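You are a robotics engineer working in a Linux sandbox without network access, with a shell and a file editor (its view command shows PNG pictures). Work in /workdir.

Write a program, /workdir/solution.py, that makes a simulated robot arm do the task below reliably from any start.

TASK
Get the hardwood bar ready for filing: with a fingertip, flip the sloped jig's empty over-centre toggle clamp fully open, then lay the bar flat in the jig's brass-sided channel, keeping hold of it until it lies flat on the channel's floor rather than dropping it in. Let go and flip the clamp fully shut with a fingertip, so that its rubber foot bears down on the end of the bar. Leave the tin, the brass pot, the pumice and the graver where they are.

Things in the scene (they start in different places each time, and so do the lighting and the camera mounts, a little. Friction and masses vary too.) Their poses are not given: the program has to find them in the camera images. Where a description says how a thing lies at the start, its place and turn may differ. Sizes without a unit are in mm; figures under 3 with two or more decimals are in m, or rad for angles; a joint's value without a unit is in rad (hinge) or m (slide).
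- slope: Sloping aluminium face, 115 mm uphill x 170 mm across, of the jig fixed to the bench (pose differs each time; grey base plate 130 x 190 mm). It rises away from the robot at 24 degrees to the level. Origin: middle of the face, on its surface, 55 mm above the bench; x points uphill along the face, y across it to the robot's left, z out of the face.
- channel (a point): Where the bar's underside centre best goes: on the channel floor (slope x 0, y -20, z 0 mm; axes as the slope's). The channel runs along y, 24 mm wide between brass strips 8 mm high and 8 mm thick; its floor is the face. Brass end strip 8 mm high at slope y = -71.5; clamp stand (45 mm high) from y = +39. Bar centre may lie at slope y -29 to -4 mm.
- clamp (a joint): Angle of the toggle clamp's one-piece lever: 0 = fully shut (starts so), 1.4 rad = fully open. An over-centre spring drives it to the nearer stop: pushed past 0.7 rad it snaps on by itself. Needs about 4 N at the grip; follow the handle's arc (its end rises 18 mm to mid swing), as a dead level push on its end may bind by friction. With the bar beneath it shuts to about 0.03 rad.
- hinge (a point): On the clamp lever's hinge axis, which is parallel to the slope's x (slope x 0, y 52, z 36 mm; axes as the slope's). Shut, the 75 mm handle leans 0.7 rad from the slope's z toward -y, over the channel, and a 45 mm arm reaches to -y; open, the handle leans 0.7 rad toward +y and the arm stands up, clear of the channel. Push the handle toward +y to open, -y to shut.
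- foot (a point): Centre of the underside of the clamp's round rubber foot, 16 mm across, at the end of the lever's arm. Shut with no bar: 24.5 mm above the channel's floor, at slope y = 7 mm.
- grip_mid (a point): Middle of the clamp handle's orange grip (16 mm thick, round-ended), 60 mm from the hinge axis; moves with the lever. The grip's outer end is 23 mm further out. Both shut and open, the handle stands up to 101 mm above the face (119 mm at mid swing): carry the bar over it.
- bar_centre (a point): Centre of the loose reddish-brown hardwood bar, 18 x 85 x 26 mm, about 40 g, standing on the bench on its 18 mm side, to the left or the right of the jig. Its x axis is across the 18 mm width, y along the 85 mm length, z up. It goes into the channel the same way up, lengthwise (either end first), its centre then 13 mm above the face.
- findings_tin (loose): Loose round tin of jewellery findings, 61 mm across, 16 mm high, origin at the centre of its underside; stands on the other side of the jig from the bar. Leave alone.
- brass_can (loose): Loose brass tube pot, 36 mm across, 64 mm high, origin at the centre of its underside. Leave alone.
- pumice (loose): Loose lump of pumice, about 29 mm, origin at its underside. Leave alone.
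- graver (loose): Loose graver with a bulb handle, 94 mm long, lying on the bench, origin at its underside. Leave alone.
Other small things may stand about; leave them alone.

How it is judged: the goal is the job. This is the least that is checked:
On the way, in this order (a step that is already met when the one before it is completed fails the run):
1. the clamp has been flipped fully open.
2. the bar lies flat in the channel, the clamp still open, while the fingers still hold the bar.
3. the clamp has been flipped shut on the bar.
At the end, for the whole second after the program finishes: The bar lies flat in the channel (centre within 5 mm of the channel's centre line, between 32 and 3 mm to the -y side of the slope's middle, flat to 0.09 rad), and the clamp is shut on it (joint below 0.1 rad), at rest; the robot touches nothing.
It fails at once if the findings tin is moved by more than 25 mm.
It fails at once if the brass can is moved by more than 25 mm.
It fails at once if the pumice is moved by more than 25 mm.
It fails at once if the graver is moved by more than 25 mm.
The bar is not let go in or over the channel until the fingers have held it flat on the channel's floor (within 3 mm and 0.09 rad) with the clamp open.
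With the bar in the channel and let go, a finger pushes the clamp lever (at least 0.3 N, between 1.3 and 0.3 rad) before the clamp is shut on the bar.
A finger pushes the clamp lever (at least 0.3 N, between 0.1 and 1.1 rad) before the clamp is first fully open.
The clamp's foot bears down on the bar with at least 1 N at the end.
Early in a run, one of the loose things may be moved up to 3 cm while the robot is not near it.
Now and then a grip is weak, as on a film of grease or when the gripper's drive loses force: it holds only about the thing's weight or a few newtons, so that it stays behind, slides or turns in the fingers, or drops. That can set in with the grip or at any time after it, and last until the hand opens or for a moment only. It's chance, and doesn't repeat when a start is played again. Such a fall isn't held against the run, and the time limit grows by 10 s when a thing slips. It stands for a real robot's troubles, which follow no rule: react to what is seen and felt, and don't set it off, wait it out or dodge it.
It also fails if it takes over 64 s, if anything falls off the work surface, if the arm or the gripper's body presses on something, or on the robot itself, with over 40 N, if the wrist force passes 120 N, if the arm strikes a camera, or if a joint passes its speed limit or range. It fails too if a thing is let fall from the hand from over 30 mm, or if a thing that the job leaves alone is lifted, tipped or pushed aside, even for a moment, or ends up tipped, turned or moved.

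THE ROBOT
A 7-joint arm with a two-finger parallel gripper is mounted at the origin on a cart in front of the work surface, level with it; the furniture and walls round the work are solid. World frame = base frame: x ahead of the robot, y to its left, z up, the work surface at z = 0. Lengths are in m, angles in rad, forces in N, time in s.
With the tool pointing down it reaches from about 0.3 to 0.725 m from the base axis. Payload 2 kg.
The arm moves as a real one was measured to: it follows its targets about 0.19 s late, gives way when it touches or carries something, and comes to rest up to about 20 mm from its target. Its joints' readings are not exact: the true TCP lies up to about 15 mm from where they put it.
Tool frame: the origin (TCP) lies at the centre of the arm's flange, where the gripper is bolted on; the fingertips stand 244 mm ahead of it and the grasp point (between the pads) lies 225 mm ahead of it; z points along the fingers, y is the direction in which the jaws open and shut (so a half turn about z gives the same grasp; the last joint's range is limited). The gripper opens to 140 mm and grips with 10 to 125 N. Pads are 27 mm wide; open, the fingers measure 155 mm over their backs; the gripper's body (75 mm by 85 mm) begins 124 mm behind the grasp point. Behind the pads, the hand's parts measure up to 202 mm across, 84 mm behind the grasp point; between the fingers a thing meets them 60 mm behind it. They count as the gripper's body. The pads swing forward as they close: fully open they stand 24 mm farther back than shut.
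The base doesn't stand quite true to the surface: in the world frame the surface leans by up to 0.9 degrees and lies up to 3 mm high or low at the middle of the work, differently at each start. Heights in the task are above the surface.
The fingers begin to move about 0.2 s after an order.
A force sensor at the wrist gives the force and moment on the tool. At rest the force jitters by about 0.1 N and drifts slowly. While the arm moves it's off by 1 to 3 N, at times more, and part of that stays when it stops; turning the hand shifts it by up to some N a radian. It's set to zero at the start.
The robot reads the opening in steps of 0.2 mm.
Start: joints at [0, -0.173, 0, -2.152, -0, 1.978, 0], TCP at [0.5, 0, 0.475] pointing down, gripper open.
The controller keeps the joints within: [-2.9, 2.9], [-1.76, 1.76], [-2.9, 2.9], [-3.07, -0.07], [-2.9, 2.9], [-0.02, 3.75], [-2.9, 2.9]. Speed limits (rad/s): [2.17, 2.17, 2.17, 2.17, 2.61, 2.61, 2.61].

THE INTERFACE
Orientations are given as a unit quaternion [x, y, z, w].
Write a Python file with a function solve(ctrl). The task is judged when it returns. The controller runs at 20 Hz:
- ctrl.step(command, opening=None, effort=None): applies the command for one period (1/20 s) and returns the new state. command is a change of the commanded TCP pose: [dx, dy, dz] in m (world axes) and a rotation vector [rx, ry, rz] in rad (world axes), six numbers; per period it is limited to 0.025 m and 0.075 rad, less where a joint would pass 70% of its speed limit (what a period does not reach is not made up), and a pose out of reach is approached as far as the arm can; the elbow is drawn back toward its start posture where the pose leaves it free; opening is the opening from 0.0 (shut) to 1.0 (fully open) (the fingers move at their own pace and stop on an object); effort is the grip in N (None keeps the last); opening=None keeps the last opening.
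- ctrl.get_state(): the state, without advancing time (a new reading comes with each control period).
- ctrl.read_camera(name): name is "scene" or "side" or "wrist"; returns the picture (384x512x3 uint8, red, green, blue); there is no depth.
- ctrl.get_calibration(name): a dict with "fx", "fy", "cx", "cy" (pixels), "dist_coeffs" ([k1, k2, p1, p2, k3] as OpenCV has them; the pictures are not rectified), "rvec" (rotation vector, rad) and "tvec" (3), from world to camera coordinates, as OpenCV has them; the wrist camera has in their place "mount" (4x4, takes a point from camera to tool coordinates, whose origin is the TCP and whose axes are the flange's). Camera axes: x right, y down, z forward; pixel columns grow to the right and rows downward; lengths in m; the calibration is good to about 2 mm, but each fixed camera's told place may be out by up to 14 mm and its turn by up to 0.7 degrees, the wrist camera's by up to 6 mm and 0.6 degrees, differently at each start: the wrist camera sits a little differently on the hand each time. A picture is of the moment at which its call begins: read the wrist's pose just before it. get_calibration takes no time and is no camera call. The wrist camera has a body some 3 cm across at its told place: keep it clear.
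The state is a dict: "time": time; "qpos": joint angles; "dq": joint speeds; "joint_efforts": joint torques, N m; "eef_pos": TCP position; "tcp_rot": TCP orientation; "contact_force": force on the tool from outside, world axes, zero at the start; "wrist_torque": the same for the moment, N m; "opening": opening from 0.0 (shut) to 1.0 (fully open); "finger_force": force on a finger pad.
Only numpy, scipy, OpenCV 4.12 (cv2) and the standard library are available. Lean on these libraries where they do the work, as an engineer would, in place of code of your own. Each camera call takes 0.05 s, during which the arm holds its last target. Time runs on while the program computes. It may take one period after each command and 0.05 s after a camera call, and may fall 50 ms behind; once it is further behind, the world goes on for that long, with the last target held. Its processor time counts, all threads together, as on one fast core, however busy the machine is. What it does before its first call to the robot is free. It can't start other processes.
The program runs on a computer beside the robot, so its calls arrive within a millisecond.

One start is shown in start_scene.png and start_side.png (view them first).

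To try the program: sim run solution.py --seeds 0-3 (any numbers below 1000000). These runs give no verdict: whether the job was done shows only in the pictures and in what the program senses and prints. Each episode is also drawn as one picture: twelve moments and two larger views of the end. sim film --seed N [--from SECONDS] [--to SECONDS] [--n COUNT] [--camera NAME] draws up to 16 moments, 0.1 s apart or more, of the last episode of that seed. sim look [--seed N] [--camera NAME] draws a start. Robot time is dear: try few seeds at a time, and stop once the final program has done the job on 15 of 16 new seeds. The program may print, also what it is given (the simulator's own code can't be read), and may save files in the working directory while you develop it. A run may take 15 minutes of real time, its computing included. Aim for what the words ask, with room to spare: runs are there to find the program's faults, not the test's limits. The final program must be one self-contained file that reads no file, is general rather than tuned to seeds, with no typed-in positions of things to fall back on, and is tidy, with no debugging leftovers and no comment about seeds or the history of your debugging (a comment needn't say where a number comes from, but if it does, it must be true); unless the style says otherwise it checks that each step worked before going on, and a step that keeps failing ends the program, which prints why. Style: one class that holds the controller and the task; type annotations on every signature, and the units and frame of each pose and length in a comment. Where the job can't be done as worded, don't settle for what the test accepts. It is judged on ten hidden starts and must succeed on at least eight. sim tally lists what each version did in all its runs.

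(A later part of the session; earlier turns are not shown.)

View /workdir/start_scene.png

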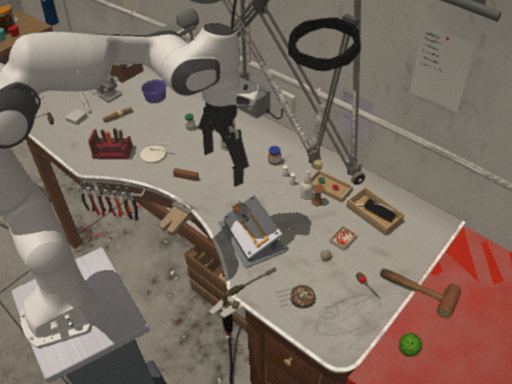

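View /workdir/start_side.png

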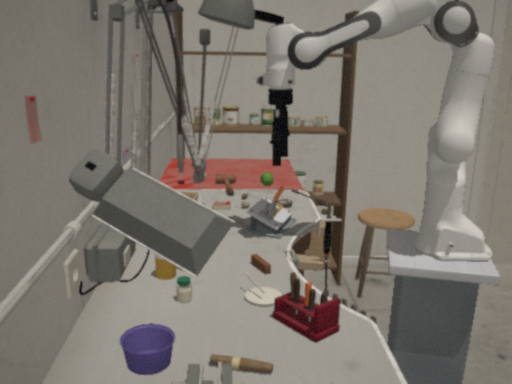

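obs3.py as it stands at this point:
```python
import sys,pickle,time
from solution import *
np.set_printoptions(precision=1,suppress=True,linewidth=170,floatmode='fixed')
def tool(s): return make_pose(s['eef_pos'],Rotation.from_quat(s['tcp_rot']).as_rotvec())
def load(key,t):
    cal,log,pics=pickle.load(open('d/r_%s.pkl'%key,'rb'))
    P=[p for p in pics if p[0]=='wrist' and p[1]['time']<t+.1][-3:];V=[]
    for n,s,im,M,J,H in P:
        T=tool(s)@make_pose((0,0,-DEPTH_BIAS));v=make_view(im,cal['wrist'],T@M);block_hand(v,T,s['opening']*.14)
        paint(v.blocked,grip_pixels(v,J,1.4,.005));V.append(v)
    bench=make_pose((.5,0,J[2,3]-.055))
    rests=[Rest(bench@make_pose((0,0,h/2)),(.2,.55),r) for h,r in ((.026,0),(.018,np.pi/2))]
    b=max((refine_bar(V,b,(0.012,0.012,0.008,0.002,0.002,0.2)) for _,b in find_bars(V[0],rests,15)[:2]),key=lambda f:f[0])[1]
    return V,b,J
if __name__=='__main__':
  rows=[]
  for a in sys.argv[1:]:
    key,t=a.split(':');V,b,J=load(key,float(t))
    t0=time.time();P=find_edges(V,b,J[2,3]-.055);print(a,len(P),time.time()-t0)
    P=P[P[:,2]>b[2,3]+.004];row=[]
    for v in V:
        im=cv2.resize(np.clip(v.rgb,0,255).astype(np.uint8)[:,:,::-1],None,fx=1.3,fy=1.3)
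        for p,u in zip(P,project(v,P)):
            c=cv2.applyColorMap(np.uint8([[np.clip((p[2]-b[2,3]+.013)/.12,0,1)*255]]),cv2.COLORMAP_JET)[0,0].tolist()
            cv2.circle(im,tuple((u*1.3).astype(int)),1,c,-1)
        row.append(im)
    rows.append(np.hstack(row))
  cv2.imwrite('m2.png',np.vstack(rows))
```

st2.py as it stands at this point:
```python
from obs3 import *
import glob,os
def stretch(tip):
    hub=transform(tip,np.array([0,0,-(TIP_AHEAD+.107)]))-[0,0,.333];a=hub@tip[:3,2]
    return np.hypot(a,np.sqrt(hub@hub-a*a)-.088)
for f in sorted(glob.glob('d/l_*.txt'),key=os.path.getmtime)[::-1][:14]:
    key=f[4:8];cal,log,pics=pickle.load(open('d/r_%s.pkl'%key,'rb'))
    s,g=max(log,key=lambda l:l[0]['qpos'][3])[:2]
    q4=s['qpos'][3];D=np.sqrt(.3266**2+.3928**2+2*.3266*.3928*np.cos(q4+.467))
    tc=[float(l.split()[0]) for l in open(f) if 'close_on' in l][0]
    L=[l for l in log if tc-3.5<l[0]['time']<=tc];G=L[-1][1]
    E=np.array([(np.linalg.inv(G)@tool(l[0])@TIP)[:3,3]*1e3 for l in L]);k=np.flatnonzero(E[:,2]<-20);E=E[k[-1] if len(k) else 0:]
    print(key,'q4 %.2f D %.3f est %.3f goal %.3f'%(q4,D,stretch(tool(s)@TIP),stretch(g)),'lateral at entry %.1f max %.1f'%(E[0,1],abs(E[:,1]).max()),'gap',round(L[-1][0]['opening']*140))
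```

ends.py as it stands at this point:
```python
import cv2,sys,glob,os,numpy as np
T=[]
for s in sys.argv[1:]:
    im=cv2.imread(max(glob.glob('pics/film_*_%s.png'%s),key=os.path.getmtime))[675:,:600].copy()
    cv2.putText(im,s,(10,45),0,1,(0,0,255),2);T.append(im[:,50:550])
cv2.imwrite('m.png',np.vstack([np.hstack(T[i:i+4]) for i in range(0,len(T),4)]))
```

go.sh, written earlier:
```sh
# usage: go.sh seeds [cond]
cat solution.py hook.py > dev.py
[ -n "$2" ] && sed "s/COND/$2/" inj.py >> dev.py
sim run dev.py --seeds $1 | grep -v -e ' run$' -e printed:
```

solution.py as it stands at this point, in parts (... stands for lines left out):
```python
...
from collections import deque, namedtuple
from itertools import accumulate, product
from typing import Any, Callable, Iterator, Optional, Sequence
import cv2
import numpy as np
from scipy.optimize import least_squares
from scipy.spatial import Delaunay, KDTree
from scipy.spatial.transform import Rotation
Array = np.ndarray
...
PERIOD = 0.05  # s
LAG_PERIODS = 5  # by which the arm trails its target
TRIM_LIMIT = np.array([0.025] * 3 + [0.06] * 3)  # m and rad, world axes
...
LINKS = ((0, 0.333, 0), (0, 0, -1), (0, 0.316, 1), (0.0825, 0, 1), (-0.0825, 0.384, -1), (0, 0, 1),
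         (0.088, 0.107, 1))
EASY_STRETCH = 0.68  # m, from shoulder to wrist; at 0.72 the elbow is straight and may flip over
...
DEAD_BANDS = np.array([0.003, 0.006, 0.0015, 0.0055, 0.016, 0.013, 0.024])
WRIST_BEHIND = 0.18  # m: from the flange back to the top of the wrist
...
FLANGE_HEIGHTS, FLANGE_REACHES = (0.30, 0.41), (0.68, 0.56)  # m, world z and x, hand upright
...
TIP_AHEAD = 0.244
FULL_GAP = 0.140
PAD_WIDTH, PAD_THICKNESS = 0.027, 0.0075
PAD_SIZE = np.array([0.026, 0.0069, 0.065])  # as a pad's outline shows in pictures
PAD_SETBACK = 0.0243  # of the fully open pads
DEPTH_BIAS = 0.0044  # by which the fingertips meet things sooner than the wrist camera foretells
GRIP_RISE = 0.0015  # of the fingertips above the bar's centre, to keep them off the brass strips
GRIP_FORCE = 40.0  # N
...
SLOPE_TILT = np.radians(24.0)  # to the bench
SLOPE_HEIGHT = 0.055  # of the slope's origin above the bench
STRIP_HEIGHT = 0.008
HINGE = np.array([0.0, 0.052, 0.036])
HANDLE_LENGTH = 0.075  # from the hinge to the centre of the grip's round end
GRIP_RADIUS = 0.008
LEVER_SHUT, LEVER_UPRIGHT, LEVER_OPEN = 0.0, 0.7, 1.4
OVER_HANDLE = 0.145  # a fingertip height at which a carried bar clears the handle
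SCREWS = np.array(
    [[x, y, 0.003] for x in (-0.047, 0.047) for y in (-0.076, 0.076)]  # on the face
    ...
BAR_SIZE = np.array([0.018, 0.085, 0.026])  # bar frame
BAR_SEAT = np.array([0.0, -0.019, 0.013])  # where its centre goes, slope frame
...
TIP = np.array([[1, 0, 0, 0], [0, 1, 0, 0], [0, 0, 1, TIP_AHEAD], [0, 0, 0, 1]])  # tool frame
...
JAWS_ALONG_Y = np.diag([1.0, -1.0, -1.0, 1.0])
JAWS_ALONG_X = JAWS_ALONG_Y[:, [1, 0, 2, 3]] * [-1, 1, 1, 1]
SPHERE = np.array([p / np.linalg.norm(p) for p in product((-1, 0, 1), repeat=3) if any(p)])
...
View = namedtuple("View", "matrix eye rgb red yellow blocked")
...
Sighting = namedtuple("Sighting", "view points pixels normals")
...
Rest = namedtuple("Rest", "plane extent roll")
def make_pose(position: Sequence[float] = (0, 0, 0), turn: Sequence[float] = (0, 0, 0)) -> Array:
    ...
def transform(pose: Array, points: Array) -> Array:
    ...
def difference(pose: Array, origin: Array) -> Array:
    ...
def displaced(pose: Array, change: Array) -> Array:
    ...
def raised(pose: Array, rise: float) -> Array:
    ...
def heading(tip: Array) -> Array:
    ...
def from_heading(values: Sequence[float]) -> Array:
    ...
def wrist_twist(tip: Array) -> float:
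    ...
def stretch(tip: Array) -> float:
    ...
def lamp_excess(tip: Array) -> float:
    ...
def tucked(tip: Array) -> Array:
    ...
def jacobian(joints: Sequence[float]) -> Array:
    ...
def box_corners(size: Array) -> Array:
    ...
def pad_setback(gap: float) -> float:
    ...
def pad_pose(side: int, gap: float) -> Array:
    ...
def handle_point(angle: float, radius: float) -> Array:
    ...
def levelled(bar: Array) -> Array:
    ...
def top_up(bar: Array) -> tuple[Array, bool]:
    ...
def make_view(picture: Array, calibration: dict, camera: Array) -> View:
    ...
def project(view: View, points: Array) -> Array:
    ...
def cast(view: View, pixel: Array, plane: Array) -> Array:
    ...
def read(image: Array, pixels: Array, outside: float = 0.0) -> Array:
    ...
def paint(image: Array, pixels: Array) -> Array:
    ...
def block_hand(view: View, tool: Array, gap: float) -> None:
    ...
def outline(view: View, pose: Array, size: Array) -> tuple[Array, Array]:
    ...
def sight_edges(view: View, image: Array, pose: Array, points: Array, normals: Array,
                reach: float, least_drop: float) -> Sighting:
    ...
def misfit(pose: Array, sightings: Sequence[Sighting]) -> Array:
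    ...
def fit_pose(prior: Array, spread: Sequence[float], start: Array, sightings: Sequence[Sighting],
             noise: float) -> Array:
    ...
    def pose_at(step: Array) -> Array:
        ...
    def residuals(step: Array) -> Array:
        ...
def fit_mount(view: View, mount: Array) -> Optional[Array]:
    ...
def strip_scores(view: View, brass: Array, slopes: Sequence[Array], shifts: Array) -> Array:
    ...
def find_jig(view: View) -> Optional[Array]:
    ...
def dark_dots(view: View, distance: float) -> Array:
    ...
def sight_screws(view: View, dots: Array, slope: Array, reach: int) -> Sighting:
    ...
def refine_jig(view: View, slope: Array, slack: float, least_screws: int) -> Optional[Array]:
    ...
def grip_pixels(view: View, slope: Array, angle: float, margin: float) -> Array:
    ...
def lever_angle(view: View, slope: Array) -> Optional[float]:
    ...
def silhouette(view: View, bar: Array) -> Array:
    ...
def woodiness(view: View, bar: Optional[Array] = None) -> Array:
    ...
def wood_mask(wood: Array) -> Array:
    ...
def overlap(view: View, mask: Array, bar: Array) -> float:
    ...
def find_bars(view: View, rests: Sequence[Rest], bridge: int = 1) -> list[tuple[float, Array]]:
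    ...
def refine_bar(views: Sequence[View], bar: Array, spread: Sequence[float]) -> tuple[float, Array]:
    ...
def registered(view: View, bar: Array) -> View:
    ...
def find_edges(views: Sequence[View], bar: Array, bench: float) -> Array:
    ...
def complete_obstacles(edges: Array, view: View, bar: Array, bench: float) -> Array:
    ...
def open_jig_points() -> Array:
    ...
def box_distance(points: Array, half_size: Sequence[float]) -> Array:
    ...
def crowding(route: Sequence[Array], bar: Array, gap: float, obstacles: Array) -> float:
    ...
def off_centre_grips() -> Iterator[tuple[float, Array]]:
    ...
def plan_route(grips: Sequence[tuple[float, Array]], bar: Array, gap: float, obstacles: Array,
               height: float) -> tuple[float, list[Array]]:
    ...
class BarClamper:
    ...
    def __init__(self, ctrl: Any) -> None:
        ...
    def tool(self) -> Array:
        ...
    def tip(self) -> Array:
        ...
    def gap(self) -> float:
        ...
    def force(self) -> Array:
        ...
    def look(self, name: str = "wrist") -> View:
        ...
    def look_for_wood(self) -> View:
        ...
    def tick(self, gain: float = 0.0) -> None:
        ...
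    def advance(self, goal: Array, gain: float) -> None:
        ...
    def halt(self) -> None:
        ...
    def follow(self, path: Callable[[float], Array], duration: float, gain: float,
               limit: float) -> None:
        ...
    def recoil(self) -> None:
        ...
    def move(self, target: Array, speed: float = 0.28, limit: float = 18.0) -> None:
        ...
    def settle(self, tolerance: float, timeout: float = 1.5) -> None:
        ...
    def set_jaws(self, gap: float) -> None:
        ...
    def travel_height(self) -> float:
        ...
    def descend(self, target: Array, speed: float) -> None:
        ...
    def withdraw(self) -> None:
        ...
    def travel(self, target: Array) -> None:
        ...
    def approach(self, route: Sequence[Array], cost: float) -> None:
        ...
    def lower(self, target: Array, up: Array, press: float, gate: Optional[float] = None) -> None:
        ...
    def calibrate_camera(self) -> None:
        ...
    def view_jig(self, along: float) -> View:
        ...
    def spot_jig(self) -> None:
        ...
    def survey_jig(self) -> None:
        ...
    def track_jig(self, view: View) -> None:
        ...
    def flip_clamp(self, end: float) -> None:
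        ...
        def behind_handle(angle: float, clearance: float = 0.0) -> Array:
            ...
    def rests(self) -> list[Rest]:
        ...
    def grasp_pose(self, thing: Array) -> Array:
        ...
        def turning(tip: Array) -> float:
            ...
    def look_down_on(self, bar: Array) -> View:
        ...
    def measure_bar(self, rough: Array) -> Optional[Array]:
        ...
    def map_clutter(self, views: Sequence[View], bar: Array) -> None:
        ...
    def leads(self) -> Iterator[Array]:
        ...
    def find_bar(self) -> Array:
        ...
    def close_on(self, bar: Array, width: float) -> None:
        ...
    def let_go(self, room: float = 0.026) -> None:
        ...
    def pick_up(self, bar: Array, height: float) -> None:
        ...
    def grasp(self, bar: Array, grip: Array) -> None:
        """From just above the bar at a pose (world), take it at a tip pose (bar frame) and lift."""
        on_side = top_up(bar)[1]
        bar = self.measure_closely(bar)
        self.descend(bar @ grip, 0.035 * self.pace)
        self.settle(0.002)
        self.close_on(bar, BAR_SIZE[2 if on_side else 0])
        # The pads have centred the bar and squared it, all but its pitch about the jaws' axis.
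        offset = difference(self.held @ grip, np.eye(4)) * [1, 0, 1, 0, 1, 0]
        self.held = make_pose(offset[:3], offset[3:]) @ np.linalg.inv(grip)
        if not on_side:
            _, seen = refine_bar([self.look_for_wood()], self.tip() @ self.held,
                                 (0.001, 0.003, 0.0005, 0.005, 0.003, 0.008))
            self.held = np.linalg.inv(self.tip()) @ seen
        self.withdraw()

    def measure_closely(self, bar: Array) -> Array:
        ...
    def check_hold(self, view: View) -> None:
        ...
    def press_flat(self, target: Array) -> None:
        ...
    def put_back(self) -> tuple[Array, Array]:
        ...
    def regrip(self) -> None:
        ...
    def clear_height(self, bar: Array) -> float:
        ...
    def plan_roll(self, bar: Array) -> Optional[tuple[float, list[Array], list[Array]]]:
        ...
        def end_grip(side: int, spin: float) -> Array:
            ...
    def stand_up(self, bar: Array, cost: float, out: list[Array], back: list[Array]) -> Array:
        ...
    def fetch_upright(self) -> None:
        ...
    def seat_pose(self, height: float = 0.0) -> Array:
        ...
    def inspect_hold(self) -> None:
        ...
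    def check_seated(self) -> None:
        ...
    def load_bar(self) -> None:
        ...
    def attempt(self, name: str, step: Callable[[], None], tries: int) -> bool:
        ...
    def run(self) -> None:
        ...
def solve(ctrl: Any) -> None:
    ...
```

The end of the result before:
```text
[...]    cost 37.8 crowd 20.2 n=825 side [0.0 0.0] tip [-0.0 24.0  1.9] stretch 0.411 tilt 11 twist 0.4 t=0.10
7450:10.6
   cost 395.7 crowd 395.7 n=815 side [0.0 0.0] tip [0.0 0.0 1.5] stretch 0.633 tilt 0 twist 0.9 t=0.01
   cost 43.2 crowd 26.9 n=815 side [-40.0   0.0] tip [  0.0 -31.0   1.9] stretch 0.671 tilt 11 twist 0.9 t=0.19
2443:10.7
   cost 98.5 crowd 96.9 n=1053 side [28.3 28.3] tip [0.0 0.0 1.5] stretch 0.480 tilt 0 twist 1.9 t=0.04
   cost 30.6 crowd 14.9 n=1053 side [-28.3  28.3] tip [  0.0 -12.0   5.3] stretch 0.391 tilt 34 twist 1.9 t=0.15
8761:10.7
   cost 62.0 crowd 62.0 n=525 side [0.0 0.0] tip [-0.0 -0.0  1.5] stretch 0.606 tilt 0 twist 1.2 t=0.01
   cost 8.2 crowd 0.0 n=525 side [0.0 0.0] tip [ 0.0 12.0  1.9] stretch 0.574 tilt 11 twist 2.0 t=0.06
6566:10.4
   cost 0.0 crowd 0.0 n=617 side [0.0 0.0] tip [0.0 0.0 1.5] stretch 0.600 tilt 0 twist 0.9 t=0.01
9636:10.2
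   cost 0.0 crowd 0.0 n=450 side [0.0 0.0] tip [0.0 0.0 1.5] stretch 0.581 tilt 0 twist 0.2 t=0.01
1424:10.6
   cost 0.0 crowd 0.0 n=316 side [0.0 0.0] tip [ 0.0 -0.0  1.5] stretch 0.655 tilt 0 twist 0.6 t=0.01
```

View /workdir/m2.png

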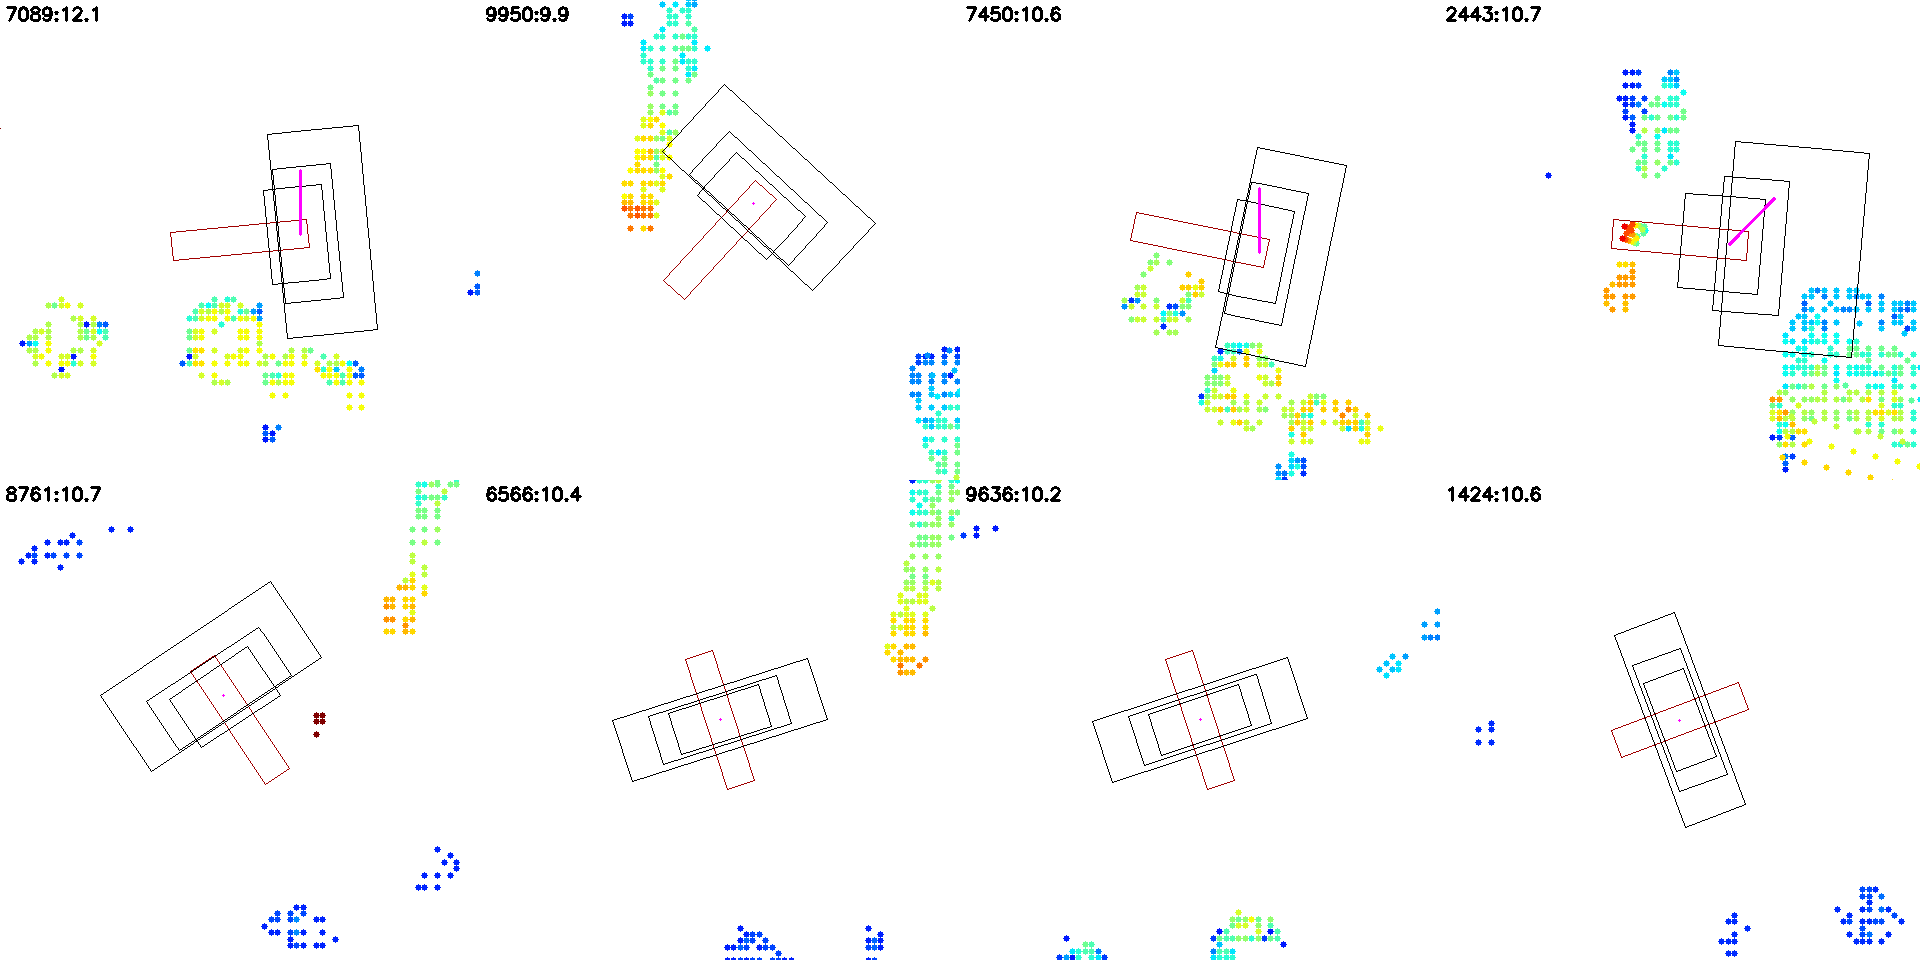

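```bash
cd /workdir; python - <<'E'
from obs3 import *
for key in ('9950','7450','2443','8761'):
    cal,log,pics=pickle.load(open('d/r_%s.pkl'%key,'rb'))
    s,g,tr,J,a=max(log,key=lambda l:l[0]['qpos'][3]);print(key,s['time'],heading(g)*1e3,stretch(g),'jig',J[:3,3]*1e3,np.degrees(np.arctan2(J[1,0],J[0,0])))
import glob
for f in glob.glob('d/r_*.pkl'):
    try: cal,log,pics=pickle.load(open(f,'rb'));J=log[-1][3]
    except Exception: continue
    if J is None: continue
    o=[]
    for along,lean in ((0,0),(.024,.2),(.024,.4),(.024,.6)):
        grip=make_pose(turn=(0,0,np.pi))@make_pose((0,along,0),(-lean,0,0))@JAWS_ALONG_X
        o.append('%.3f/%.3f'%tuple(stretch(tucked(J@make_pose(BAR_SEAT+[0,0,h]))@np.eye(4)@grip) if 0 else stretch(tucked(J@make_pose(BAR_SEAT+[0,0,h])@grip)) for h in (0,.13)))
    print(f[4:8],J[:2,3]*1e3,'%.0f'%np.degrees(np.arctan2(J[1,0],J[0,0])),*o)
E
```

```text
9950 17.9667 [ 533.7 -232.6   52.5  407.6  440.2 -747.6] 0.7006904983727321 jig [607.9  20.3  63.1] 13.075115247360651
7450 17.2167 [ 619.7  328.2   49.8 -196.1   39.7 1368.3] 0.6642406481374898 jig [603.2 -64.2  66.6] -12.302906888928414
2443 9.3333 [ 450.0 -226.4  198.7    0.0    0.0 1439.9] 0.4688396919137543 jig [555.6 -59.3  66.3] -13.011433742214752
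8761 19.175 [ 551.4 -345.9  194.1   -1.9   -9.1  607.9] 0.5983997342329493 jig [631.2 115.5  61.6] -9.204244151638447
1793 [605.6 -15.9] -5 0.380/0.359 0.387/0.366 0.408/0.384 0.439/0.410
9636 [539.0  -0.1] -0 0.306/0.287 0.320/0.302 0.347/0.326 0.385/0.358
9950 [607.8  19.5] 13 0.381/0.355 0.413/0.390 0.450/0.427 0.495/0.468
9200 [547.7  82.1] 7 0.329/0.313 0.342/0.325 0.366/0.346 0.402/0.376
7089 [618.0  81.9] 5 0.397/0.375 0.406/0.384 0.427/0.403 0.459/0.429
6404 [604.5 -54.8] 12 0.401/0.385 0.446/0.433 0.490/0.476 0.540/0.522
7190 [ 527.3 -179.6] -12 0.335/0.319 0.364/0.348 0.398/0.381 0.442/0.420
8761 [630.8 114.9] -9 0.413/0.390 0.388/0.360 0.385/0.351 0.395/0.353
4263 [592.4 -46.3] -0 0.369/0.350 0.390/0.371 0.419/0.398 0.457/0.432
6471 [580.6 -70.2] -11 0.358/0.339 0.364/0.344 0.384/0.360 0.415/0.386
9384 [628.8 -81.7] -15 0.406/0.382 0.406/0.380 0.420/0.391 0.446/0.412
7459 [ 565.6 -106.8] 12 0.370/0.358 0.424/0.415 0.474/0.464 0.529/0.515
4271 [619.3 -85.7] 2 0.401/0.375 0.432/0.408 0.468/0.443 0.512/0.484
9259 [604.8  -8.2] -13 0.374/0.352 0.366/0.341 0.376/0.346 0.398/0.362
0826 [646.5 -42.1] -5 0.421/0.396 0.431/0.406 0.452/0.425 0.484/0.452
1574 [647.9 -72.5] -8 0.426/0.400 0.436/0.410 0.457/0.429 0.489/0.456
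3241 [630.8 -11.1] -5 0.402/0.377 0.409/0.383 0.428/0.400 0.458/0.425
5214 [616.2 -41.5] -7 0.387/0.363 0.395/0.370 0.415/0.387 0.447/0.414
6566 [555.1 -80.7] 9 0.352/0.339 0.399/0.389 0.445/0.434 0.497/0.481
4247 [636.7 -73.8] -13 0.411/0.386 0.411/0.385 0.426/0.396 0.452/0.417
7450 [603.0 -64.4] -12 0.378/0.358 0.379/0.356 0.394/0.368 0.422/0.390
1424 [548.5  89.5] -9 0.324/0.309 0.304/0.284 0.307/0.280 0.324/0.289
4784 [637.9 104.6] -13 0.416/0.395 0.387/0.360 0.381/0.346 0.388/0.345
2443 [555.5 -59.3] -13 0.329/0.312 0.331/0.312 0.349/0.326 0.379/0.350
```

```bash
cd /workdir; sh go.sh 3005; python st2.py | head -1; sim tally | tail -1
```

```text
seed 3005: ran (44.89 s, 0.84 s of it while the program computed)
  peaks (forces smoothed over 0.04 s; joint_speed as a share of its limit): {'wrist_N': 13.04, 'joint_speed': 0.5}
    The bar is clamped in the channel.
    saved 7089 ['6.7 lever 1.45', '12.1 plan cost 103.3 crowd 103.3 n=955 legs 3 tip in bar [-0.0 -0.0  1.5] tilt 0 twist 1.2', '12.1 plan cost 25.2 crowd 4.8 n=955 legs 4 tip in bar [-0.0 31.0  1.9] tilt 11 twist 1.1', '32.8 lowered [ 0.8 -1.2 -0.0  2.7 -0.8  0.7]', '33.6 lowered [ 0.5 -2.9  0.2  8.8 -3.7 -1.1]', '43.5 lever -0.0']
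seed 3005 drawn, picture: /workdir/pics/film_67_3005.png
7089 q4 -1.03 D 0.692 est 0.691 goal 0.686 lateral at entry 7.5 max 7.5 gap 36
The program as it stands hasn't run.
```

```bash
cd /workdir; grep -A3 -B3 close_on d/l_7089.txt; python - <<'E'
from obs3 import *
for key in '7089','7450','6566':
    cal,log,pics=pickle.load(open('d/r_%s.pkl'%key,'rb'))
    tc=[float(l.split()[0]) for l in open('d/l_%s.txt'%key) if 'close_on' in l][0]
    L=[l for l in log if tc-3.2<l[0]['time']<=tc];G=np.linalg.inv(L[-1][1]);print(key)
    for l in L[::3]: print('%.1f'%l[0]['time'],(G@l[1])[:3,3]*1e3,(G@tool(l[0])@TIP)[:3,3]*1e3)
E
```

```text
12.1 plan cost 103.3 crowd 103.3 n=955 legs 3 tip in bar [-0.0 -0.0  1.5] tilt 0 twist 1.2
12.1 plan cost 25.2 crowd 4.8 n=955 legs 4 tip in bar [-0.0 31.0  1.9] tilt 11 twist 1.1
18.2 bar 0.94 [639.5 336.4  30.7] [-3.5  0.9  4.0 -0.0 -0.4 18.8]
20.8 > close_on
21.3 gap 15.3 42
21.3 bar 0.95 [639.4 336.8  31.0] [ 0.2  0.4  0.2  0.1 -0.3  3.3]
24.8 bar 0.94 [603.3 349.3 196.7] [-0.1  0.4  1.5 41.5 -1.1  4.1]
7089
17.6 [  1.9 -13.9 -30.3] [ -0.1 -26.2 -29.4]
17.8 [  0.7  -4.1 -30.1] [ -1.8 -17.8 -29.5]
17.9 [ -0.0   2.7 -29.9] [ -3.0  -8.3 -29.5]
18.1 [ -0.2   4.2 -29.9] [ -3.0  -0.1 -28.9]
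18.2 [ -0.2   4.2 -29.9] [ -1.6   4.6 -27.7]
18.4 [ -0.2   4.1 -29.2] [  0.1   7.0 -27.7]
18.6 [ -0.2   3.8 -27.3] [  0.2   9.7 -30.8]
18.7 [ -0.2   3.4 -24.4] [ -0.3  10.5 -31.5]
18.9 [ -0.1   2.9 -20.9] [ -0.3  10.5 -31.3]
19.0 [ -0.1   2.4 -17.0] [ -0.5   9.5 -29.4]
19.2 [ -0.1   1.8 -12.9] [ -0.1   8.3 -24.4]
19.3 [-0.1  1.3 -9.0] [  0.6   7.1 -18.0]
19.5 [-0.0  0.8 -5.5] [  1.1   6.1 -11.7]
19.6 [-0.0  0.4 -2.6] [ 1.5  5.3 -6.3]
19.8 [-0.0  0.1 -0.7] [ 1.7  4.7 -1.9]
19.9 [0.0 0.0 0.0] [1.8 4.1 1.3]
20.1 [0.0 0.0 0.0] [1.8 3.8 3.1]
20.2 [0.0 0.0 0.0] [1.8 3.7 3.7]
20.4 [0.0 0.0 0.0] [1.7 3.6 3.5]
20.5 [0.0 0.0 0.0] [1.3 2.8 2.3]
20.7 [0.0 0.0 0.0] [0.7 1.8 0.7]
7450
16.6 [  0.2   2.9 -30.5] [ -1.4   2.3 -28.7]
16.8 [  0.2   2.9 -30.3] [  0.6   4.3 -28.3]
17.0 [  0.2   2.7 -28.9] [  1.0   5.5 -29.1]
17.1 [  0.2   2.5 -26.7] [  0.5   6.3 -29.5]
17.3 [  0.1   2.2 -23.7] [  0.2   6.5 -29.3]
17.4 [  0.1   1.9 -20.3] [  0.2   6.1 -28.0]
17.6 [  0.1   1.6 -16.5] [  0.1   5.5 -25.1]
17.7 [  0.1   1.2 -12.7] [  0.9   5.4 -20.9]
17.9 [ 0.1  0.9 -9.1] [  1.3   4.8 -15.6]
18.0 [ 0.0  0.5 -5.8] [  1.2   3.7 -10.2]
18.2 [ 0.0  0.3 -3.0] [ 0.9  2.7 -5.3]
18.3 [ 0.0  0.1 -1.0] [ 0.8  1.8 -1.3]
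18.5 [ 0.0  0.0 -0.1] [0.7 1.4 1.6]
18.6 [ 0.0 -0.0  0.0] [0.8 1.3 3.2]
18.8 [ 0.0 -0.0  0.0] [0.9 1.4 3.6]
18.9 [ 0.0 -0.0  0.0] [1.1 1.7 3.5]
19.1 [ 0.0 -0.0  0.0] [1.4 2.0 3.4]
19.2 [ 0.0 -0.0  0.0] [1.7 2.3 3.3]
19.4 [ 0.0 -0.0  0.0] [1.8 2.4 3.1]
19.5 [ 0.0 -0.0  0.0] [1.5 2.3 2.4]
19.7 [ 0.0 -0.0  0.0] [0.8 1.8 1.1]
6566
13.5 [ -1.3   2.6 -32.8] [ -0.2   4.4 -28.1]
13.7 [ -1.3   2.6 -32.8] [  0.1   4.8 -28.2]
13.8 [ -1.3   2.6 -32.8] [  0.3   5.1 -28.2]
14.0 [ -1.3   2.6 -32.8] [  0.4   5.2 -28.3]
14.1 [ -1.3   2.6 -32.8] [  0.8   5.5 -29.4]
14.3 [ -1.3   2.6 -32.8] [  1.1   5.4 -31.1]
14.4 [ -1.3   2.6 -32.8] [  0.7   4.6 -32.5]
14.6 [ -1.2   2.4 -30.6] [  0.0   3.2 -33.3]
14.8 [ -1.0   2.0 -25.0] [ -0.1   1.5 -32.3]
14.9 [ -0.7   1.4 -17.7] [ -0.5  -0.4 -29.2]
15.1 [ -0.4   0.8 -10.1] [ -1.5  -2.6 -24.6]
15.2 [-0.1  0.3 -3.7] [ -2.3  -4.4 -19.0]
15.4 [-0.0  0.0 -0.3] [ -2.4  -5.1 -12.0]
15.5 [-0.0  0.0  0.0] [-2.2 -5.0 -5.8]
15.7 [-0.0  0.0  0.0] [-2.2 -5.0 -2.7]
15.8 [-0.0  0.0  0.0] [-2.1 -4.8 -2.4]
16.0 [-0.0  0.0  0.0] [-2.0 -4.6 -2.3]
16.1 [-0.0  0.0  0.0] [-2.0 -4.4 -1.6]
16.3 [-0.0  0.0  0.0] [-2.1 -4.3 -0.4]
16.4 [-0.0  0.0  0.0] [-1.7 -3.2  0.3]
16.6 [-0.0  0.0  0.0] [-0.6 -1.5  0.5]
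```

```bash
cd /workdir; cat > p.py <<'E'
s=open('solution.py').read()
def rep(a,b,n=1):
    global s
    assert s.count(a)==n,(a,s.count(a)); s=s.replace(a,b)
rep('''        self.descend(bar @ grip, 0.035 * self.pace)
''','''        self.descend(bar @ grip @ make_pose((0, 0, -0.024)), 0.035 * self.pace)
        self.settle(0.003)  # lines the fingers up while they are still clear of the bar
        self.move(bar @ grip, 0.035 * self.pace, 8.0)
''')
open('solution.py','w').write(s)
E
python p.py; sh go.sh 3005 | head -3; python st2.py | head -1
```

```text
seed 3005: ran (47.73 s, 1.33 s of it while the program computed)
  peaks (forces smoothed over 0.04 s; joint_speed as a share of its limit): {'wrist_N': 12.84, 'joint_speed': 0.5}
    The bar is clamped in the channel.
7089 q4 -1.03 D 0.692 est 0.691 goal 0.684 lateral at entry -1.6 max 3.5 gap 36
```

```bash
cd /workdir; sim run solution.py --seeds 4000-4003 | grep -v -e printed: -e drawn
```

```text
seed 4000: ran (43.04 s, 0.59 s of it while the program computed)
  peaks (forces smoothed over 0.04 s; joint_speed as a share of its limit): {'wrist_N': 14.69, 'joint_speed': 0.47}
    The bar is clamped in the channel.
seed 4001: ran (35.78 s, 0.43 s of it while the program computed)
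  peaks (forces smoothed over 0.04 s; joint_speed as a share of its limit): {'wrist_N': 15.13, 'joint_speed': 0.55}
    The bar is clamped in the channel.
seed 4002: ran (36.01 s, 0.46 s of it while the program computed)
  peaks (forces smoothed over 0.04 s; joint_speed as a share of its limit): {'wrist_N': 13.69, 'joint_speed': 0.57}
    The bar is clamped in the channel.
seed 4003: ran (40.43 s, 0.72 s of it while the program computed)
  peaks (forces smoothed over 0.04 s; joint_speed as a share of its limit): {'wrist_N': 12.5, 'joint_speed': 0.45}
    The bar is clamped in the channel.
4 run
```

```bash
cd /workdir; sim run solution.py --seeds 4004-4007 | grep -v -e printed: -e drawn; python ends.py $(seq 4000 4007); sim tally | tail -1
```

View /workdir/m.png

```text
seed 4004: ran (35.98 s, 0.72 s of it while the program computed)
  peaks (forces smoothed over 0.04 s; joint_speed as a share of its limit): {'wrist_N': 17.0, 'joint_speed': 0.54}
    The bar is clamped in the channel.
seed 4005: ran (37.33 s, 0.38 s of it while the program computed)
  peaks (forces smoothed over 0.04 s; joint_speed as a share of its limit): {'wrist_N': 14.09, 'joint_speed': 0.65}
    The bar is clamped in the channel.
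seed 4006: ran (37.4 s, 0.8 s of it while the program computed)
  peaks (forces smoothed over 0.04 s; joint_speed as a share of its limit): {'wrist_N': 13.49, 'joint_speed': 0.62}
    The bar is clamped in the channel.
seed 4007: ran (34.94 s, 0.79 s of it while the program computed)
  peaks (forces smoothed over 0.04 s; joint_speed as a share of its limit): {'wrist_N': 16.75, 'joint_speed': 0.57}
    The bar is clamped in the channel.
4 run
version 31, solution.py as it stands: 8 runs, on seeds 4000-4007; peak wrist force 17 N, highest fall 0 mm, largest shift of a thing to be left alone 0 mm
```

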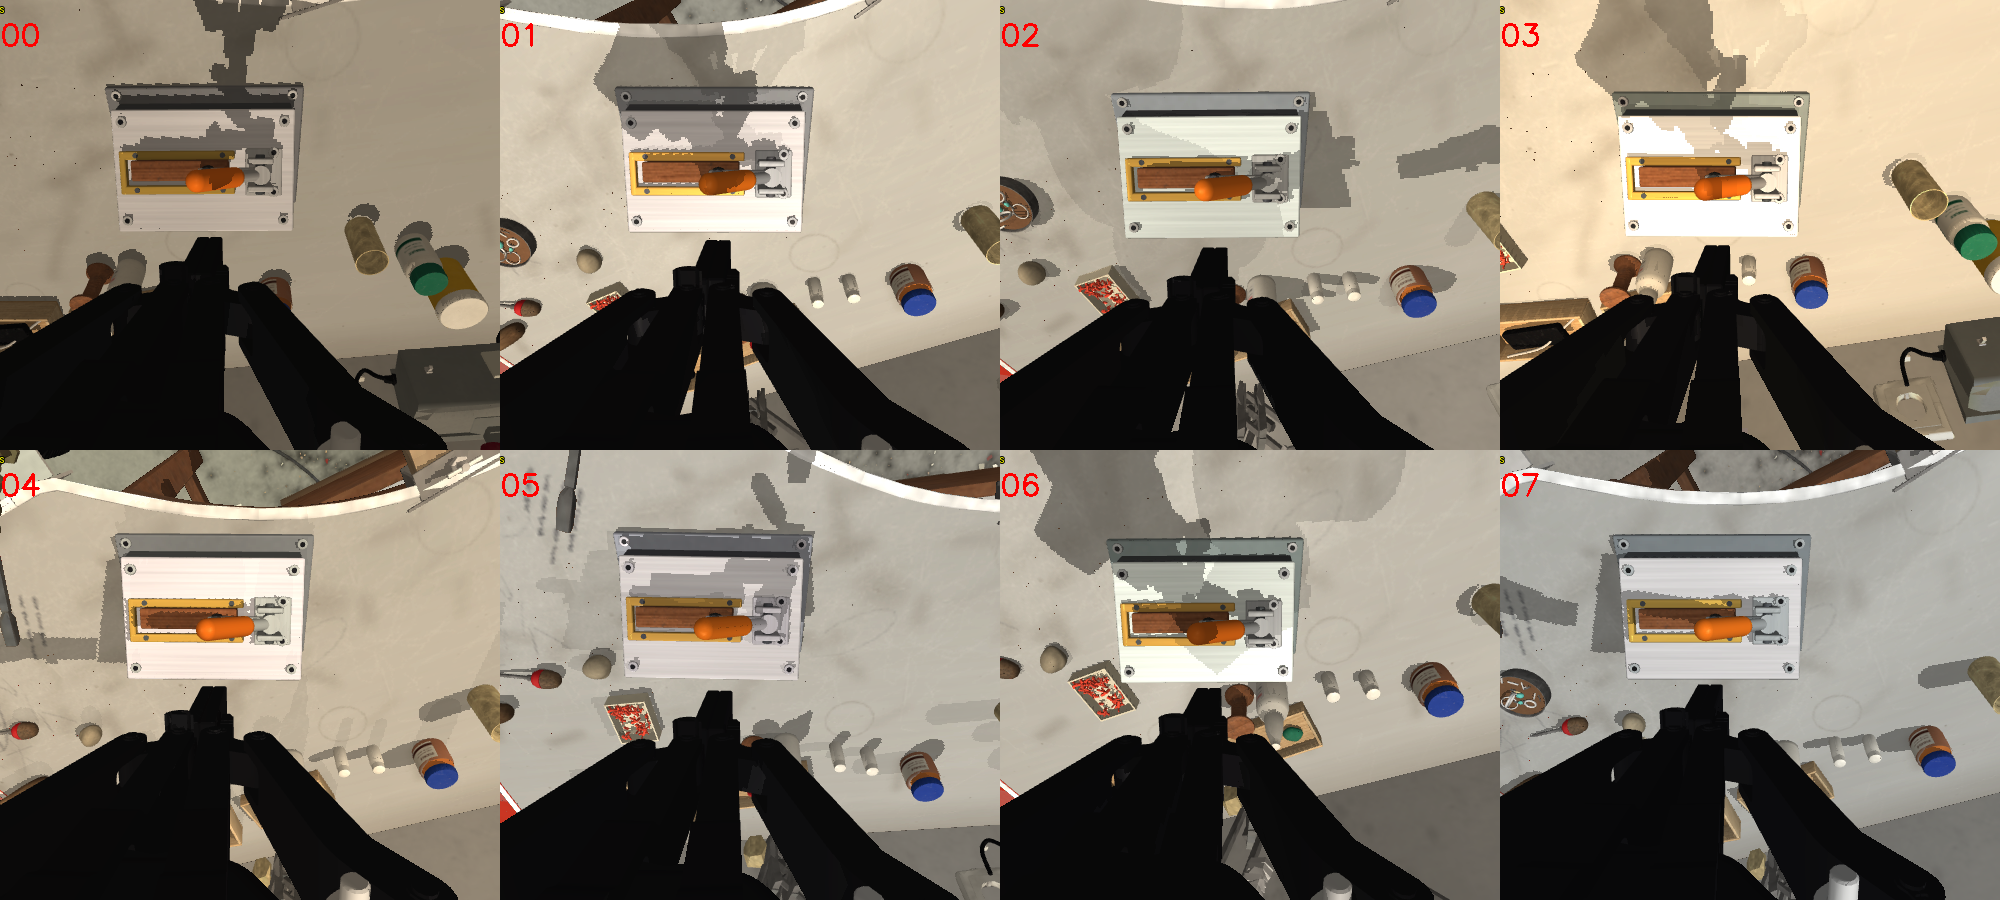

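```bash
cd /workdir; sim run solution.py --seeds 4008-4011 | grep -v -e printed: -e drawn
```

```text
seed 4008: ran (38.13 s, 0.43 s of it while the program computed)
  peaks (forces smoothed over 0.04 s; joint_speed as a share of its limit): {'wrist_N': 12.97, 'joint_speed': 0.59}
    The bar is clamped in the channel.
seed 4009: ran (45.03 s, 0.68 s of it while the program computed)
  peaks (forces smoothed over 0.04 s; joint_speed as a share of its limit): {'wrist_N': 14.6, 'joint_speed': 0.61}
    14.0 s, lay the bar in the channel: the bar is not in sight
    The bar is clamped in the channel.
seed 4010: ran (39.28 s, 0.68 s of it while the program computed)
  peaks (forces smoothed over 0.04 s; joint_speed as a share of its limit): {'wrist_N': 13.24, 'joint_speed': 0.5}
    The bar is clamped in the channel.
seed 4011: ran (37.66 s, 0.51 s of it while the program computed)
  peaks (forces smoothed over 0.04 s; joint_speed as a share of its limit): {'wrist_N': 14.37, 'joint_speed': 0.59}
    The bar is clamped in the channel.
4 run
```

```bash
cd /workdir; sim run solution.py --seeds 4012-4015 | grep -v -e printed: -e drawn; python ends.py $(seq 4008 4015); sim tally | tail -1; sim film --seed 4009 --from 6 --to 21 --n 16 --camera wrist
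```

View /workdir/m.png

```text
seed 4012: ran (36.99 s, 0.74 s of it while the program computed)
  peaks (forces smoothed over 0.04 s; joint_speed as a share of its limit): {'wrist_N': 14.13, 'joint_speed': 0.56}
    The bar is clamped in the channel.
seed 4013: ran (45.53 s, 0.88 s of it while the program computed)
  peaks (forces smoothed over 0.04 s; joint_speed as a share of its limit): {'wrist_N': 13.56, 'joint_speed': 0.64}
    The bar is clamped in the channel.
seed 4014: ran (35.59 s, 0.84 s of it while the program computed)
  peaks (forces smoothed over 0.04 s; joint_speed as a share of its limit): {'wrist_N': 14.1, 'joint_speed': 0.58}
    The bar is clamped in the channel.
seed 4015: ran (37.74 s, 0.64 s of it while the program computed)
  peaks (forces smoothed over 0.04 s; joint_speed as a share of its limit): {'wrist_N': 11.97, 'joint_speed': 0.57}
    The bar is clamped in the channel.
4 run
version 31, solution.py as it stands: 16 runs, on seeds 4000-4015; peak wrist force 17 N, highest fall 0 mm, largest shift of a thing to be left alone 0 mm
picture: /workdir/pics/part_12_4009.png
```

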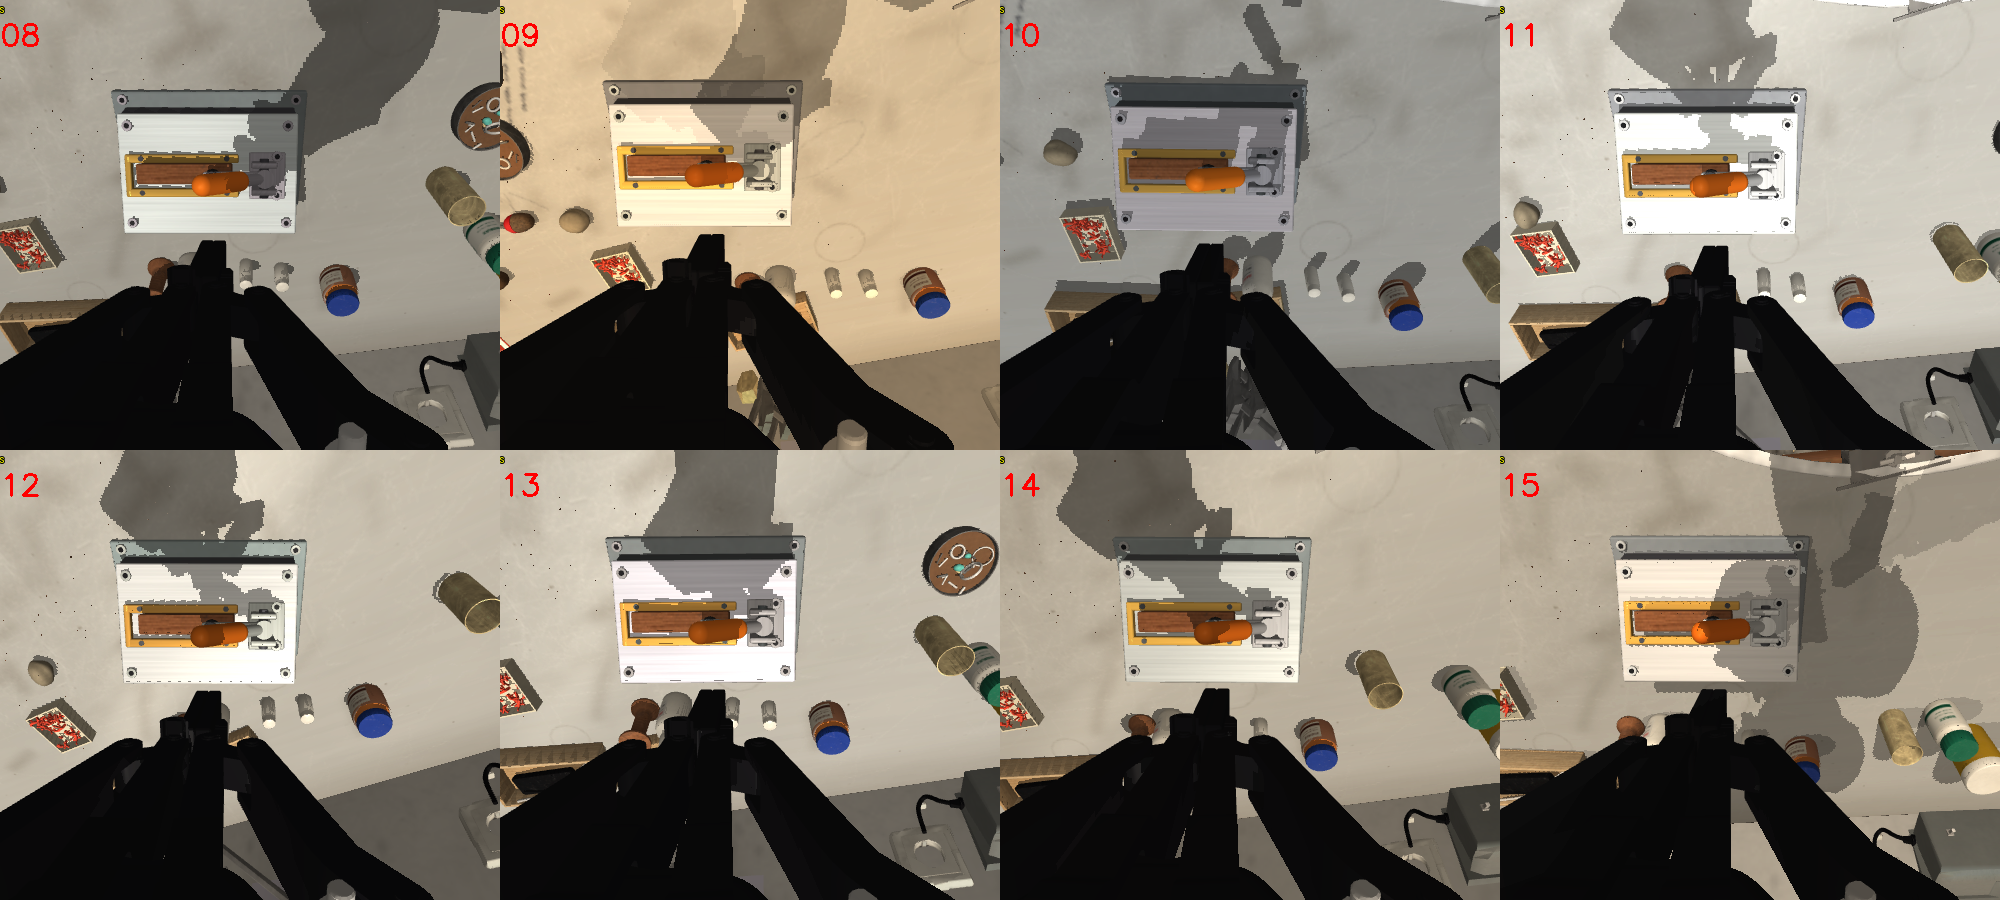

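View /workdir/pics/part_12_4009.png

```bash
cd /workdir; awk 'length>100' solution.py; grep -n -i -e seed -e 'open(' -e debug -e 'print(' solution.py; python -m pyflakes solution.py 2>&1 | head -3; wc -l solution.py; sim tally | tail -7
```

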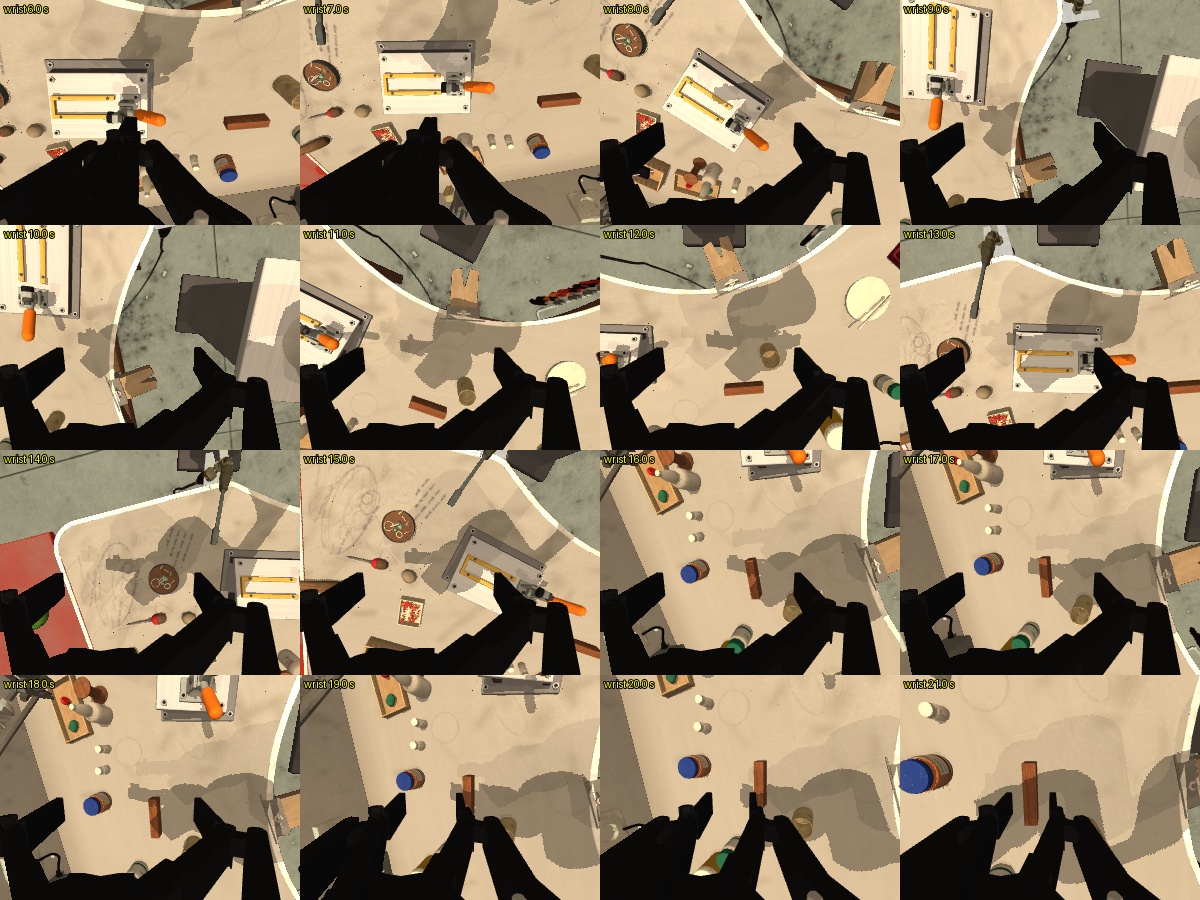

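```text
1342:                print(f"{self.state['time']:.1f} s, {name}: {reason}")
1343:        print(f"Giving up: could not {name}.")
1356:            print("The bar is clamped in the channel.")
1361 solution.py
version 25, dev.py: 1 runs, on seeds 2000; peak wrist force 10 N, highest fall 0 mm, largest shift of a thing to be left alone 0 mm
version 26, dev.py: 1 runs, on seeds 2000; peak wrist force 14 N, highest fall 0 mm, largest shift of a thing to be left alone 0 mm
version 27, solution.py: 9 runs, on seeds 2000,3000-3007; peak wrist force 33 N, highest fall 0 mm, largest shift of a thing to be left alone 0 mm
version 28, dev.py: 1 runs, on seeds 3005; peak wrist force 9 N, highest fall 0 mm, largest shift of a thing to be left alone 0 mm
version 29, dev.py: 1 runs, on seeds 3005; peak wrist force 13 N, highest fall 0 mm, largest shift of a thing to be left alone 0 mm
version 30, dev.py: 1 runs, on seeds 3005; peak wrist force 13 N, highest fall 0 mm, largest shift of a thing to be left alone 0 mm
version 31, solution.py as it stands: 16 runs, on seeds 4000-4015; peak wrist force 17 N, highest fall 0 mm, largest shift of a thing to be left alone 0 mm
```

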